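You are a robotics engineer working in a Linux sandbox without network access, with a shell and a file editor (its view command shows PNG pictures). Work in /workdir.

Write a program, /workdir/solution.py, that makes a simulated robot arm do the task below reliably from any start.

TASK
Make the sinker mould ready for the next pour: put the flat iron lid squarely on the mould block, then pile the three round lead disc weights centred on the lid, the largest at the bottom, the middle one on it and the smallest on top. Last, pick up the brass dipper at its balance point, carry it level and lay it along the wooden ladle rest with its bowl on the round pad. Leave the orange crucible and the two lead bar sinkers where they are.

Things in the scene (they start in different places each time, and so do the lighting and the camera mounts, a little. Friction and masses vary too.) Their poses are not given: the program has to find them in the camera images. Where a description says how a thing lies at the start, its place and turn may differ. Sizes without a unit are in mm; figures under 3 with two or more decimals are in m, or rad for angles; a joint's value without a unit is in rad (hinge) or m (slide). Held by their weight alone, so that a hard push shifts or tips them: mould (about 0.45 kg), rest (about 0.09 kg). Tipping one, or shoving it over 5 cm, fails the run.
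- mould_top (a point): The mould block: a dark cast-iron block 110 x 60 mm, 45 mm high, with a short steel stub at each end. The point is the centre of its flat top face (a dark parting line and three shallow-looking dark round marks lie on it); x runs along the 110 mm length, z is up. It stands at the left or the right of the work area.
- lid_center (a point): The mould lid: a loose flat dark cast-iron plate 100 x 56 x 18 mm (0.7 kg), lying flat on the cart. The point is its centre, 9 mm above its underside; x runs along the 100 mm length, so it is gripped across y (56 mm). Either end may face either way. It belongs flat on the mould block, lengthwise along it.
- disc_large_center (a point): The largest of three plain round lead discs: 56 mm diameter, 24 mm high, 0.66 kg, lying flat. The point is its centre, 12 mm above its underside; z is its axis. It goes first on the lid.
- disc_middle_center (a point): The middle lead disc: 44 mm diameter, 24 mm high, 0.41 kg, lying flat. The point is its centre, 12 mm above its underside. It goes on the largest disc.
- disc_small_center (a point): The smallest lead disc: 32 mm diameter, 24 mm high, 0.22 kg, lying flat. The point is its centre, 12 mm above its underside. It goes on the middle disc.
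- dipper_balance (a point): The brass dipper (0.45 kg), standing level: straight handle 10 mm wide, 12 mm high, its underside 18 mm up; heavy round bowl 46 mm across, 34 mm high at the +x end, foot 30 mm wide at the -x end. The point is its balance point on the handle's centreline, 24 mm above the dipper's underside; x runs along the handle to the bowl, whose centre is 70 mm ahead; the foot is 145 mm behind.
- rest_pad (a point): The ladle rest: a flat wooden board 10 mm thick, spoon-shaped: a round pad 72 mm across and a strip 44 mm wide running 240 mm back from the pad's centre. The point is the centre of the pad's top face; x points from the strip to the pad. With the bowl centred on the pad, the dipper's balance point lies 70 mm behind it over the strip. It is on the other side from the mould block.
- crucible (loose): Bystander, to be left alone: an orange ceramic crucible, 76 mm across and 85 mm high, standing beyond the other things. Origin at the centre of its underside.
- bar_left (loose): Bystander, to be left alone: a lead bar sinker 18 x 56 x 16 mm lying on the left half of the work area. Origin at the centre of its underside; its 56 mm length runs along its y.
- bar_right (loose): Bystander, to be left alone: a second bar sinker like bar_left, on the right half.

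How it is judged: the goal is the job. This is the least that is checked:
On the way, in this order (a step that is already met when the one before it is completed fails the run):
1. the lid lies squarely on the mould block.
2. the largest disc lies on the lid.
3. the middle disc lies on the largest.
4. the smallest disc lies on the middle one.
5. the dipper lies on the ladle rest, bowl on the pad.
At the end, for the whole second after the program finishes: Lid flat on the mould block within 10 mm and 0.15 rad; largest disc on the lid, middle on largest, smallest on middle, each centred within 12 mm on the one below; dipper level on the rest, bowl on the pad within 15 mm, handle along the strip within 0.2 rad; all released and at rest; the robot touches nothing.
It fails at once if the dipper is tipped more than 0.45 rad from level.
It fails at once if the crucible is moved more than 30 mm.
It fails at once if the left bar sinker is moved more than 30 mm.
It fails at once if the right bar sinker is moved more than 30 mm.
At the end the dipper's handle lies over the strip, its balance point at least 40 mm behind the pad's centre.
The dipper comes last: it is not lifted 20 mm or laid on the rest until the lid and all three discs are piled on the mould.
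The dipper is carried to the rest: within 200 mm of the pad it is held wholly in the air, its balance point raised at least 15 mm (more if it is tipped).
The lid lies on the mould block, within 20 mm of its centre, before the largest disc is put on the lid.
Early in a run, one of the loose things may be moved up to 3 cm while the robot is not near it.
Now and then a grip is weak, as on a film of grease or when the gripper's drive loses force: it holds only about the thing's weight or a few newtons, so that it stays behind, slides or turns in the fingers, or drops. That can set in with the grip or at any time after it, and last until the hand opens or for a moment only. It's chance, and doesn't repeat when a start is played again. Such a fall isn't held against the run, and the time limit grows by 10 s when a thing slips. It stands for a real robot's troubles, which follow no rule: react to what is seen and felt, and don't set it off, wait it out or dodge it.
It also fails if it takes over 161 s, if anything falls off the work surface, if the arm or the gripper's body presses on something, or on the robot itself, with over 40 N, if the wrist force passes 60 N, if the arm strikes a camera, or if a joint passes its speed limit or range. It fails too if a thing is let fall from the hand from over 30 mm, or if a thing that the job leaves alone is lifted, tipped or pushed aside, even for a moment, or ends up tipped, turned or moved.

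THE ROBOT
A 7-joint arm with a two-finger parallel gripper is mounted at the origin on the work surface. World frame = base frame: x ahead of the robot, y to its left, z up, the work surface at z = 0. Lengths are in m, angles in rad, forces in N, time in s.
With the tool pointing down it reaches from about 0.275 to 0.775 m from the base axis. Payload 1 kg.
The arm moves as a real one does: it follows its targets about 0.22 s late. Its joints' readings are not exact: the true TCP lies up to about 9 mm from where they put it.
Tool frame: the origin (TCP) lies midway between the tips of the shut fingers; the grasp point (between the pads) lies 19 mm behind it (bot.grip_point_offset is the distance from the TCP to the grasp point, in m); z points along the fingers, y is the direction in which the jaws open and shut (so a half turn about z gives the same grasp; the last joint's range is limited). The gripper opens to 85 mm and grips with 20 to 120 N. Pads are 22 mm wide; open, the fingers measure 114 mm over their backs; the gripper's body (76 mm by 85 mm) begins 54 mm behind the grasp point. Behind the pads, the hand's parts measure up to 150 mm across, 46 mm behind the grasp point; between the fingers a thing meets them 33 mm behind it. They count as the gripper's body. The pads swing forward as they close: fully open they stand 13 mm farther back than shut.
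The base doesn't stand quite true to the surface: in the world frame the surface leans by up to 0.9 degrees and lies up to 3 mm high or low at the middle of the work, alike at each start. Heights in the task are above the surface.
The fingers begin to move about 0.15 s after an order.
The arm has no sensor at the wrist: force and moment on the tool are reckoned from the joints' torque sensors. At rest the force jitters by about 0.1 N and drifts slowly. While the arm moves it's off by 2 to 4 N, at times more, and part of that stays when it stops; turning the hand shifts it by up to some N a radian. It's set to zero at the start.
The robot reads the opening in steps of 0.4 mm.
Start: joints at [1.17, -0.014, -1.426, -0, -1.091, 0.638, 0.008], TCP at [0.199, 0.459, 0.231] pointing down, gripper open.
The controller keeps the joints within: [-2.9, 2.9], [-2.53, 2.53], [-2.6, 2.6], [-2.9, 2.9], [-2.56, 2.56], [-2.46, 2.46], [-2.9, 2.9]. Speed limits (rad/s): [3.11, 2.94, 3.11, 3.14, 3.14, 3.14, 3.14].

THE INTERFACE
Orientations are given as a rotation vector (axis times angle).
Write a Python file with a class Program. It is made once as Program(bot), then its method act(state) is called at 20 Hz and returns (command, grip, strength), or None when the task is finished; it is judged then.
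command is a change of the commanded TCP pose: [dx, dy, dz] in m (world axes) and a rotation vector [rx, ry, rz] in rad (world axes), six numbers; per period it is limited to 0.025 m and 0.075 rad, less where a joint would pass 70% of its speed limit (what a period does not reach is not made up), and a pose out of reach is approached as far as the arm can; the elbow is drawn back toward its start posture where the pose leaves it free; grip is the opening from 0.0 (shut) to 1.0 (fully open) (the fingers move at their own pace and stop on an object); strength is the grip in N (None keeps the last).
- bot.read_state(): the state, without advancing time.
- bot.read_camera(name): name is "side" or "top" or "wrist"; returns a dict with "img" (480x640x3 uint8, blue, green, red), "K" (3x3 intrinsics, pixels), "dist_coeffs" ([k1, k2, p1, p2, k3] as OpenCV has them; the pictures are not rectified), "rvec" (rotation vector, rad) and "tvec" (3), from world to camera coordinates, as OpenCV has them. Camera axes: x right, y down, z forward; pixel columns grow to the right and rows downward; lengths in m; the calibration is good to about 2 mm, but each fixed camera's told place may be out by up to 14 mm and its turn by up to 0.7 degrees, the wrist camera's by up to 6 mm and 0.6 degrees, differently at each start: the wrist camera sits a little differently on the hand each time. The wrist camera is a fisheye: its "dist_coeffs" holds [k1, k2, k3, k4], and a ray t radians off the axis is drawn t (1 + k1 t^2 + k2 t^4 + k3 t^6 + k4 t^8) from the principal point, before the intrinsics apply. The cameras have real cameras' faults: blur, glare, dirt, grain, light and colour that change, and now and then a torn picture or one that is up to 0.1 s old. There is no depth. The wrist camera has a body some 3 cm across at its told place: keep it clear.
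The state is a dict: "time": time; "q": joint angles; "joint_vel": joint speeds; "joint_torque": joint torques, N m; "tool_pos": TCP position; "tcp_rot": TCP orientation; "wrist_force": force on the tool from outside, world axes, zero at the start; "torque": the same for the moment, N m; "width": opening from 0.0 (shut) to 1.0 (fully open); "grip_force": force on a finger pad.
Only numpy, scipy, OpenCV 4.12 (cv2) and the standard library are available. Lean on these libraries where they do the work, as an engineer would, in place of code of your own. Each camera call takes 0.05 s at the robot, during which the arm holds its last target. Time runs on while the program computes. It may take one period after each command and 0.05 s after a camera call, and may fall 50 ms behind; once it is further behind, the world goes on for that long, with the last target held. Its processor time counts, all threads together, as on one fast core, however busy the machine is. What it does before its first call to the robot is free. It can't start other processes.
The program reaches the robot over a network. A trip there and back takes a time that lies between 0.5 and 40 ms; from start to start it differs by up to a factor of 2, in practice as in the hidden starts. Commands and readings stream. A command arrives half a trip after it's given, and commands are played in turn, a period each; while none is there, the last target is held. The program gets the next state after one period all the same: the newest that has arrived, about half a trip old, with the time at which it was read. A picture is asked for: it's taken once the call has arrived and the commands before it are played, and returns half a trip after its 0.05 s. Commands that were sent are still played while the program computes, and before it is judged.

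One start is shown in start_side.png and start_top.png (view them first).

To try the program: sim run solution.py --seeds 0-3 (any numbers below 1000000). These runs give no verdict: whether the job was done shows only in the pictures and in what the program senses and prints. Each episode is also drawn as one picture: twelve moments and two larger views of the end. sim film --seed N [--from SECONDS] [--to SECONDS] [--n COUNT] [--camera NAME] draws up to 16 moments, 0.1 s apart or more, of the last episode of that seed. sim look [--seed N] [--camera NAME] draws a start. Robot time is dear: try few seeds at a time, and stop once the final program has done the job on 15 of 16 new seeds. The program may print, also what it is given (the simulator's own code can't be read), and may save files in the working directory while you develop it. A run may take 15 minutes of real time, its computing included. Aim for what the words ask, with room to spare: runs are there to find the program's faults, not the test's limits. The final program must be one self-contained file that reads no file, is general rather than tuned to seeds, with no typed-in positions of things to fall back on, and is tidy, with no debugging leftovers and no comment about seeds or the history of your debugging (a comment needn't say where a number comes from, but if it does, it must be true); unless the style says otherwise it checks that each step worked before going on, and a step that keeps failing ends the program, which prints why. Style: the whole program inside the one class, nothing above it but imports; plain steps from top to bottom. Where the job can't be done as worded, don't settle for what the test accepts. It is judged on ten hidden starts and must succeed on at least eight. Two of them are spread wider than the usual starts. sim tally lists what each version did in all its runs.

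```bash
cd /workdir; ls -la; sim --help; nproc; python3 -c "import cv2,scipy,numpy;print(cv2.__version__,scipy.__version__,numpy.__version__)"
```

View /workdir/start_side.png

View /workdir/start_top.png

```text
total 652
drwxr-xr-x  3 agent agent   4096 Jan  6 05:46 .
drwxr-xr-x 23 root  root    4096 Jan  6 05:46 ..
drwxr-xr-x  2 agent agent   4096 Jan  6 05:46 pics
-rw-r--r--  1 agent agent 322506 Jan  1  1970 start_side.png
-rw-r--r--  1 agent agent 330322 Jan  1  1970 start_top.png
usage: sim [-h] {run,look,film,tally} ...

positional arguments:
  {run,look,film,tally}

options:
  -h, --help            show this help message and exit
4
4.12.0 1.16.1 2.3.5
```

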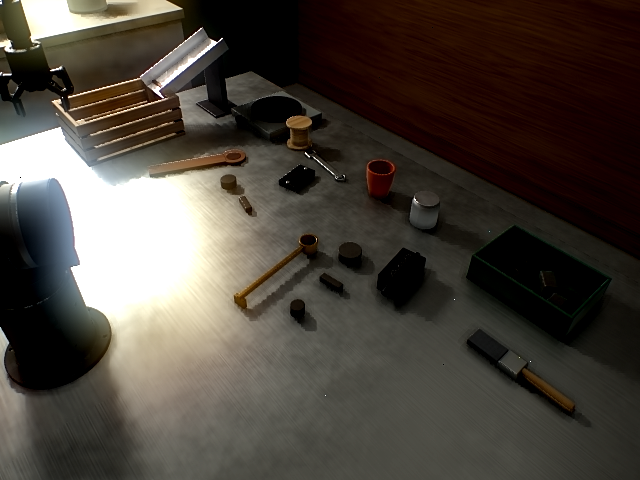

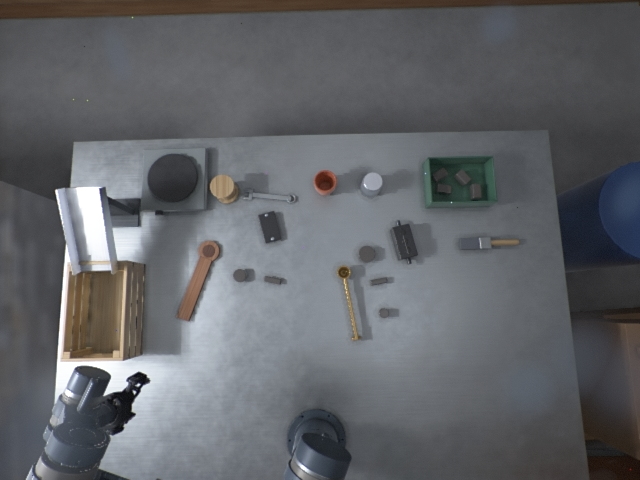

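```bash
cd /workdir; for c in run look film tally; do sim $c --help; done; sim look --seed 1; sim look --seed 1 --camera wrist; ls -R pics
```

```text
usage: sim run [-h] [--seeds SEEDS] [--film] program

positional arguments:
  program

options:
  -h, --help     show this help message and exit
  --seeds SEEDS
  --film
usage: sim look [-h] [--seed SEED] [--camera CAMERA]

options:
  -h, --help       show this help message and exit
  --seed SEED
  --camera CAMERA
usage: sim film [-h] [--seed SEED] [--from START] [--to STOP] [--n N]
                [--camera CAMERA]

options:
  -h, --help       show this help message and exit
  --seed SEED
  --from START
  --to STOP
  --n N
  --camera CAMERA
usage: sim tally [-h] [program]

positional arguments:
  program

options:
  -h, --help  show this help message and exit
picture: /workdir/pics/look_1.png
picture: /workdir/pics/look_2.png
pics:
look_1.png
look_2.png
```

View /workdir/pics/look_1.png

View /workdir/pics/look_2.png

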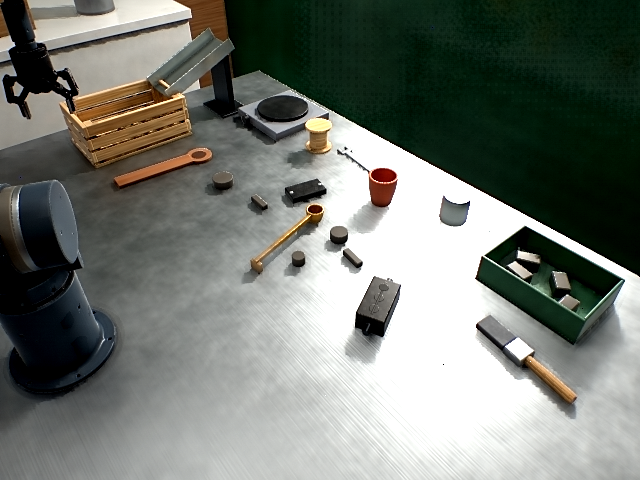

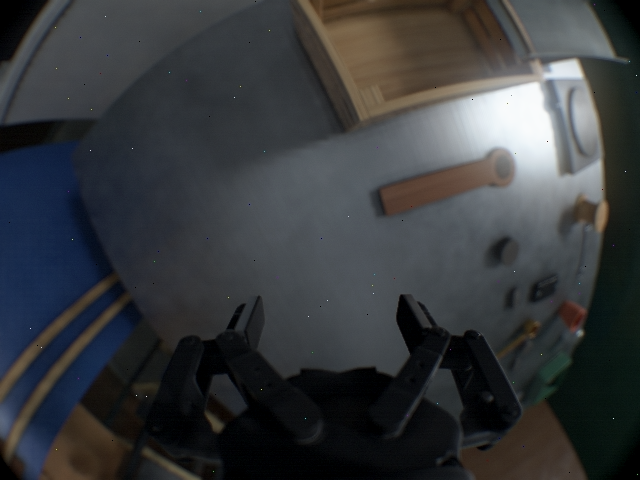

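```bash
cd /workdir; mkdir -p data; cat > probe.py <<'E'
import numpy as np, cv2, pickle, time, os
from scipy.spatial.transform import Rotation as R
class Program:
    def __init__(s,bot):
        s.bot=bot; s.g=s.run(); s.log=[]; s.shots=[]
    def act(s,st):
        s.st=st; s.log.append(st)
        return next(s.g,None)
    def shot(s,n):
        c=s.bot.read_camera(n); c['name']=n; c['st']=s.bot.read_state(); s.shots.append(c); return c
    def move(s,p,r,v=0.25,g=1.):
        p0,r0=s.p,s.r; d=(r*r0.inv()).as_rotvec(); p=np.array(p)
        n=int(max(np.linalg.norm(p-p0)/v,np.linalg.norm(d)/0.8,0.3)*1.5*20)
        for i in range(1,n+1):
            u=i/n;u=u*u*(3-2*u)
            q=p0+(p-p0)*u; rr=R.from_rotvec(d*u)*r0
            c=np.r_[q-s.p,(rr*s.r.inv()).as_rotvec()]; s.p,s.r=q,rr
            yield c,g,40
        for i in range(12): yield np.zeros(6),g,40
        print(round(s.st['time'],2),np.round(s.st['tool_pos']-s.p,4),np.round((R.from_rotvec(s.st['tcp_rot'])*s.r.inv()).as_rotvec(),4),np.round(s.st['q'],2),np.round(s.st['wrist_force'],1))
    def run(s):
        print(s.st, s.bot.grip_point_offset, [a for a in dir(s.bot) if a[0]!='_'])
        s.p=np.array(s.st['tool_pos']); s.r=R.from_rotvec(s.st['tcp_rot']); print(s.r.as_matrix())
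        for n in ['top','side','wrist','top','side','top']:
            c=s.shot(n); Rc=cv2.Rodrigues(np.array(c['rvec']))[0]
            print(n,c['K'],c['dist_coeffs'],-Rc.T@c['tvec'],Rc)
        down=lambda a:R.from_euler('z',a)*R.from_euler('x',np.pi)
        r0=s.r
        for p in [[.42,.25,.23],[.42,0,.23],[.42,-.25,.23],[.45,-.15,.12],[.45,.15,.12]]:
            yield from s.move(p,r0)
            s.shot('wrist')
        s.shot('top');s.shot('side')
        yield from s.move([.45,.15,.12],r0,g=0.)
        s.shot('wrist');s.shot('top');s.shot('side')
        pickle.dump((s.log,s.shots),open('data/probe_%d.pkl'%os.getpid(),'wb'))
E
sim run probe.py --seeds 0; ls data pics
```

```text
seed 0: ran (14.1 s)
  peaks (forces smoothed over 0.04 s; joint_speed as a share of its limit): {'wrist_N': 1.07, 'joint_speed': 0.17}
  printed:
    {'time': 0.0, 'q': array([ 1.16957668e+00, -1.37542419e-02, -1.42673052e+00,  6.41583292e-05,
           -1.09149102e+00,  6.38333632e-01,  7.64482902e-03]), 'joint_vel': array([-9.78903471e-04, -4.35763310e-04, -6.00784392e-04, -6.24731859e-05,
           -2.76537218e-04,  9.34581700e-04,  4.29723997e-04]), 'joint_torque': array([-3.37058556e-02, -3.60186191e+01,  2.89562607e+01, -1.06011658e+00,
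            1.87402102e+00,  3.73554372e-02,  4.13613339e-03]), 'tool_pos': array([0.19861846, 0.45852376, 0.23070535]), 'tcp_rot': array([ 2.62563488e+00,  1.72387925e+00, -1.63348105e-03]), 'wrist_force': array([0., 0., 0.]), 'torque': array([-0.00393194, -0.00254333, -0.00591427]), 'grip_force': 0.0, 'width': 0.9985362997658079} 0.0187 ['MotionError', 'grip_point_offset', 'read_camera', 'read_state']
    [[ 3.97558050e-01  9.17576872e-01 -5.30198536e-04]
     [ 9.17576229e-01 -3.97558399e-01 -1.08757799e-03]
     [-1.20872129e-03 -5.41221890e-05 -9.99999268e-01]]
    top [[393.54   0.   316.42]
     [  0.   393.06 242.01]
     [  0.     0.     1.  ]] [-0.05248  0.06424  0.00052  0.00041 -0.0226 ] [ 0.44490205 -0.04994889  1.30093087] [[ 0.00532292 -0.99992637 -0.01090508]
     [-0.99064281 -0.00378564 -0.13642761]
     [ 0.13637628  0.01152923 -0.99059002]]
    side [[492.4   0.  318.6]
     [  0.  492.4 200.5]
     [  0.    0.    1. ]] [ 0.16 -0.22  0.    0.    0.  ] [-0.01763088 -0.76597258  0.791766  ] [[ 0.74606985 -0.66544707 -0.02366368]
     [-0.42051654 -0.44331465 -0.79160467]
     [ 0.51628056  0.60054335 -0.6105752 ]]
    wrist [[247.504   0.    319.032]
     [  0.    247.604 242.932]
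     [  0.      0.      1.   ]] [-0.02034 -0.0004  -0.00025 -0.00034] [0.22229576 0.53932993 0.37325412] [[ 9.17767453e-01 -3.97118236e-01 -9.41962289e-05]
     [-3.74837110e-01 -8.66352530e-01  3.30046110e-01]
     [-1.31148936e-01 -3.02870269e-01 -9.43964807e-01]]
    top [[393.54   0.   316.42]
     [  0.   393.06 242.01]
     [  0.     0.     1.  ]] [-0.05248  0.06424  0.00052  0.00041 -0.0226 ] [ 0.44490205 -0.04994889  1.30093087] [[ 0.00532292 -0.99992637 -0.01090508]
     [-0.99064281 -0.00378564 -0.13642761]
     [ 0.13637628  0.01152923 -0.99059002]]
    side [[492.4   0.  318.6]
     [  0.  492.4 200.5]
     [  0.    0.    1. ]] [ 0.16 -0.22  0.    0.    0.  ] [-0.01763088 -0.76597258  0.791766  ] [[ 0.74606985 -0.66544707 -0.02366368]
     [-0.42051654 -0.44331465 -0.79160467]
     [ 0.51628056  0.60054335 -0.6105752 ]]
    top [[393.54   0.   316.42]
     [  0.   393.06 242.01]
     [  0.     0.     1.  ]] [-0.05248  0.06424  0.00052  0.00041 -0.0226 ] [ 0.44490205 -0.04994889  1.30093087] [[ 0.00532292 -0.99992637 -0.01090508]
     [-0.99064281 -0.00378564 -0.13642761]
     [ 0.13637628  0.01152923 -0.99059002]]
    2.85 [-0.0002  0.0006  0.0006] [ 0.0011 -0.0005  0.0007] [ 0.55 -0.05 -1.46  0.   -1.11  0.62 -0.62] [-1.3  0.4 -1.9]
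    5.03 [0.0001 0.0008 0.0006] [ 0.0012 -0.0005  0.0009] [ 0.01 -0.25 -1.63  0.   -1.21  0.56 -1.15] [-1.7  0.6 -0.9]
    7.21 [0.0002 0.0008 0.0007] [ 0.001  -0.0007  0.0008] [-0.53 -0.05 -1.46  0.   -1.11  0.62 -1.69] [-2.1  2.4 -1.1]
    8.79 [ 0.0003 -0.0003  0.0012] [ 0.0008 -0.0014 -0.0006] [-0.31 -0.04 -1.68  0.   -1.06  0.45 -1.48] [-1.1 -0.1  0.4]
    11.28 [ 0.0001 -0.0002  0.0005] [ 0.0012 -0.0005 -0.0007] [ 0.33 -0.04 -1.68  0.   -1.05  0.45 -0.83] [-1.7  0.3 -0.8]
    12.56 [0.0001 0.0003 0.0006] [ 0.0012 -0.0005  0.    ] [ 0.33 -0.04 -1.68  0.   -1.05  0.45 -0.83] [-1.5  0.4 -0.9]
seed 0 drawn, picture: /workdir/pics/film_1_0.png
1 run
data:
probe_1001.pkl

pics:
film_1_0.png
look_1.png
look_2.png
```

```bash
cd /workdir; cat > v.py <<'E'
import pickle,cv2,numpy as np
from scipy.spatial.transform import Rotation as R
log,sh=pickle.load(open('data/probe_1001.pkl','rb'))
for c in sh:
    if c['name']=='wrist':
        Rc=cv2.Rodrigues(np.array(c['rvec']))[0]; T=R.from_rotvec(c['st']['tcp_rot']).as_matrix()
        print(np.round(T.T@(-Rc.T@c['tvec']-c['st']['tool_pos']),4),np.round(R.from_matrix(T.T@Rc.T).as_rotvec(),4),c.keys())
w=[c['img'] for c in sh if c['name']=='wrist'][1:]
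cv2.imwrite('pics/a.png',np.vstack([np.hstack(w[:3]),np.hstack(w[3:6])]))
cv2.imwrite('pics/b.png',cv2.resize(sh[0]['img'][130:380,150:500],None,fx=4,fy=4,interpolation=cv2.INTER_CUBIC))
E
python3 v.py
```

View /workdir/pics/a.png

View /workdir/pics/b.png

View /workdir/pics/film_1_0.png

```text
[ 0.0834 -0.0104 -0.1427] [-0.2629 -0.2629  1.5544] dict_keys(['img', 'K', 'dist_coeffs', 'rvec', 'tvec', 'name', 'st'])
[ 0.0834 -0.0105 -0.1427] [-0.2629 -0.2628  1.5543] dict_keys(['img', 'K', 'dist_coeffs', 'rvec', 'tvec', 'name', 'st'])
[ 0.0835 -0.0105 -0.1427] [-0.2629 -0.2629  1.5542] dict_keys(['img', 'K', 'dist_coeffs', 'rvec', 'tvec', 'name', 'st'])
[ 0.0835 -0.0104 -0.1427] [-0.263  -0.2628  1.5543] dict_keys(['img', 'K', 'dist_coeffs', 'rvec', 'tvec', 'name', 'st'])
[ 0.0833 -0.0103 -0.1429] [-0.2631 -0.2627  1.5545] dict_keys(['img', 'K', 'dist_coeffs', 'rvec', 'tvec', 'name', 'st'])
[ 0.0833 -0.0104 -0.1427] [-0.2629 -0.2629  1.5544] dict_keys(['img', 'K', 'dist_coeffs', 'rvec', 'tvec', 'name', 'st'])
[ 0.0834 -0.0104 -0.1427] [-0.2629 -0.2629  1.5544] dict_keys(['img', 'K', 'dist_coeffs', 'rvec', 'tvec', 'name', 'st'])
```

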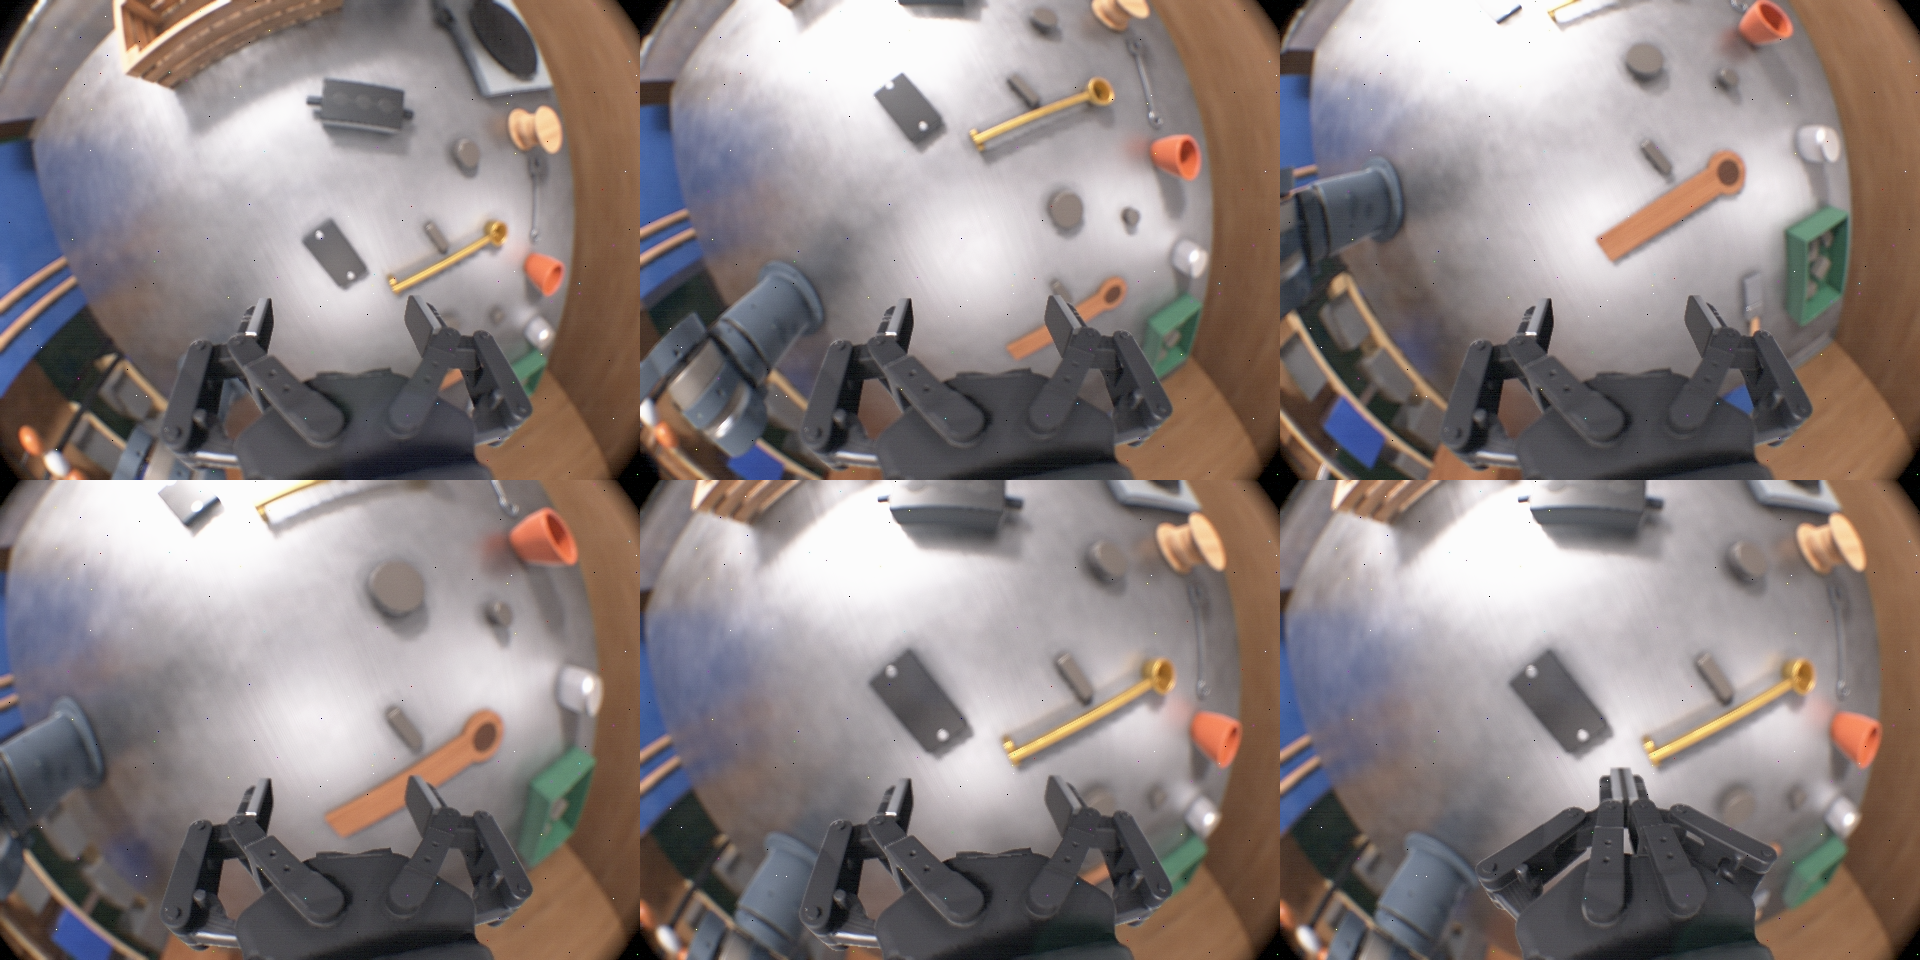

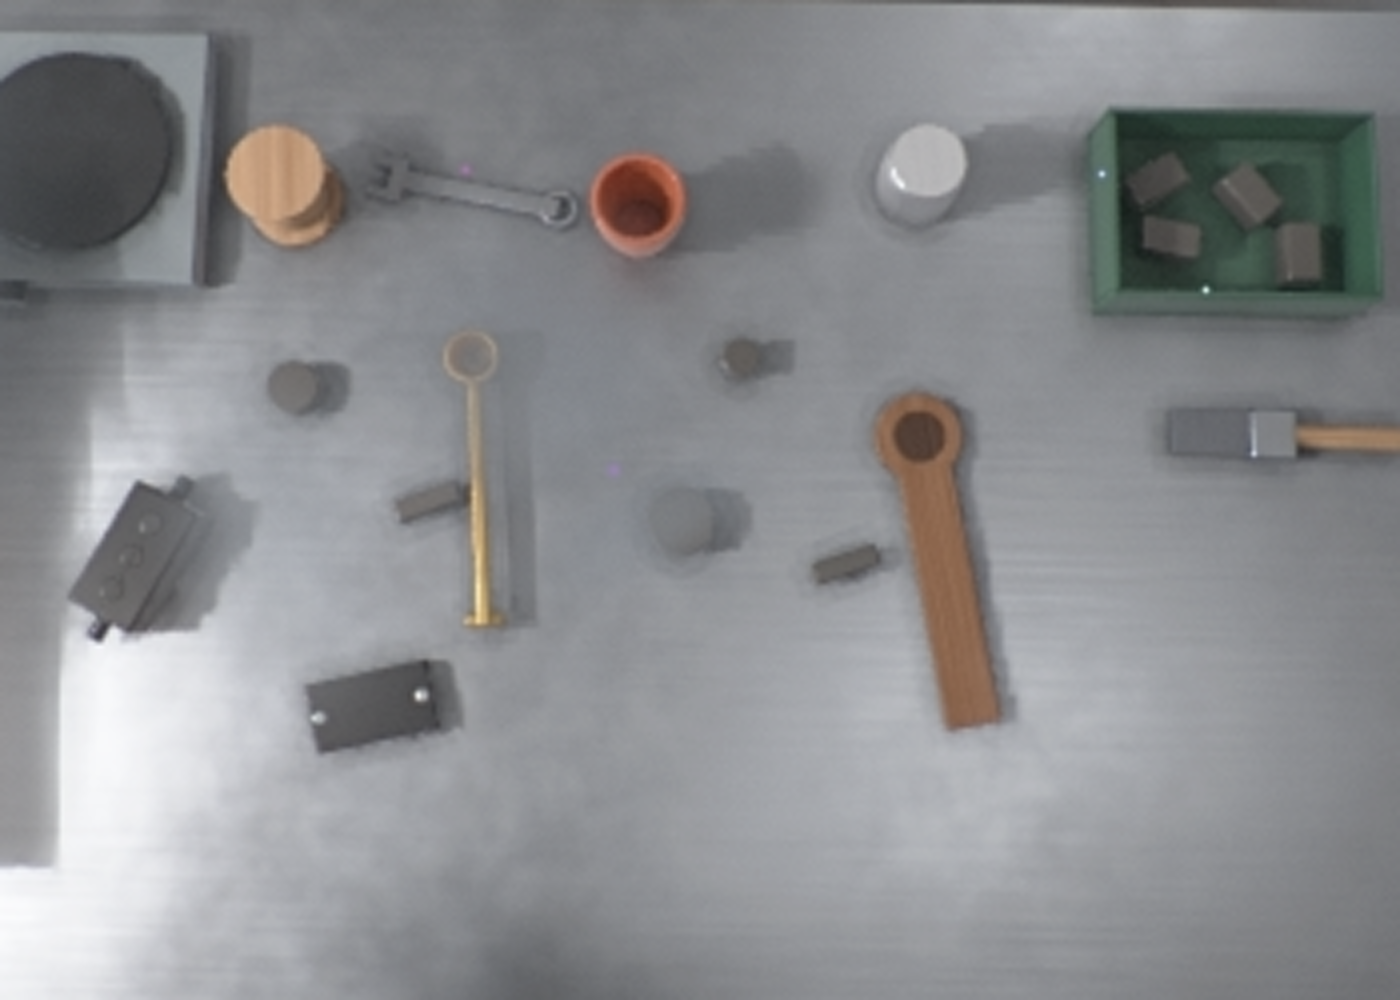

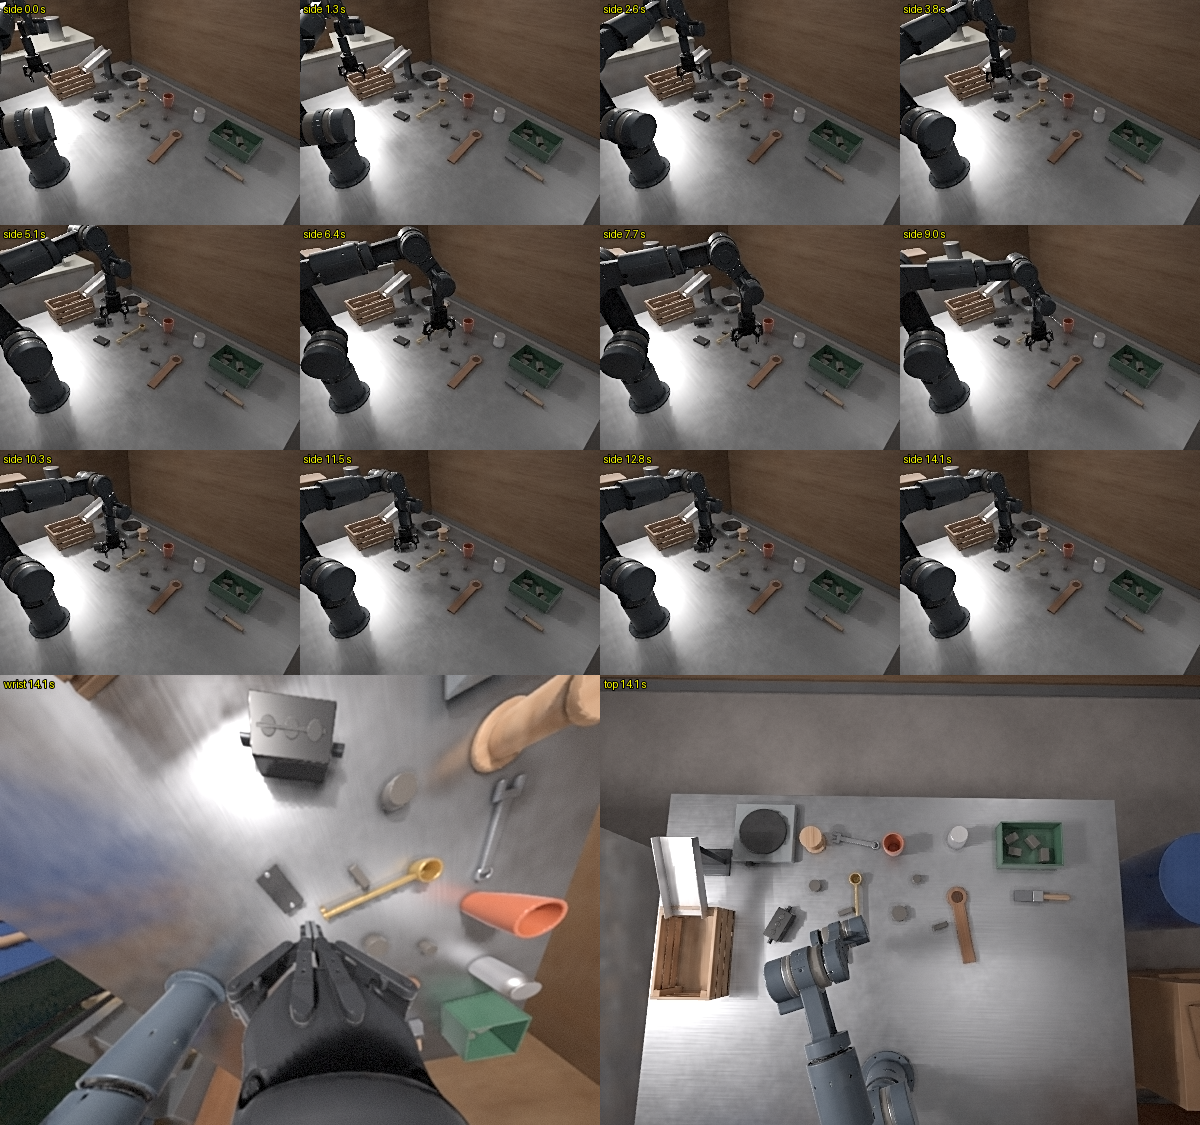

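```bash
cd /workdir; for i in $(seq 2 17); do sim look --seed $i --camera top; done >/dev/null; python3 -c "
import cv2,numpy as np
im=[cv2.resize(cv2.imread('pics/look_%d.png'%i)[130:400,120:520],None,fx=1.25,fy=1.25,interpolation=cv2.INTER_CUBIC) for i in range(3,19)]
cv2.imwrite('pics/a.png',np.vstack([np.hstack(im[i:i+4]) for i in range(0,16,4)]))"
```

View /workdir/pics/a.png

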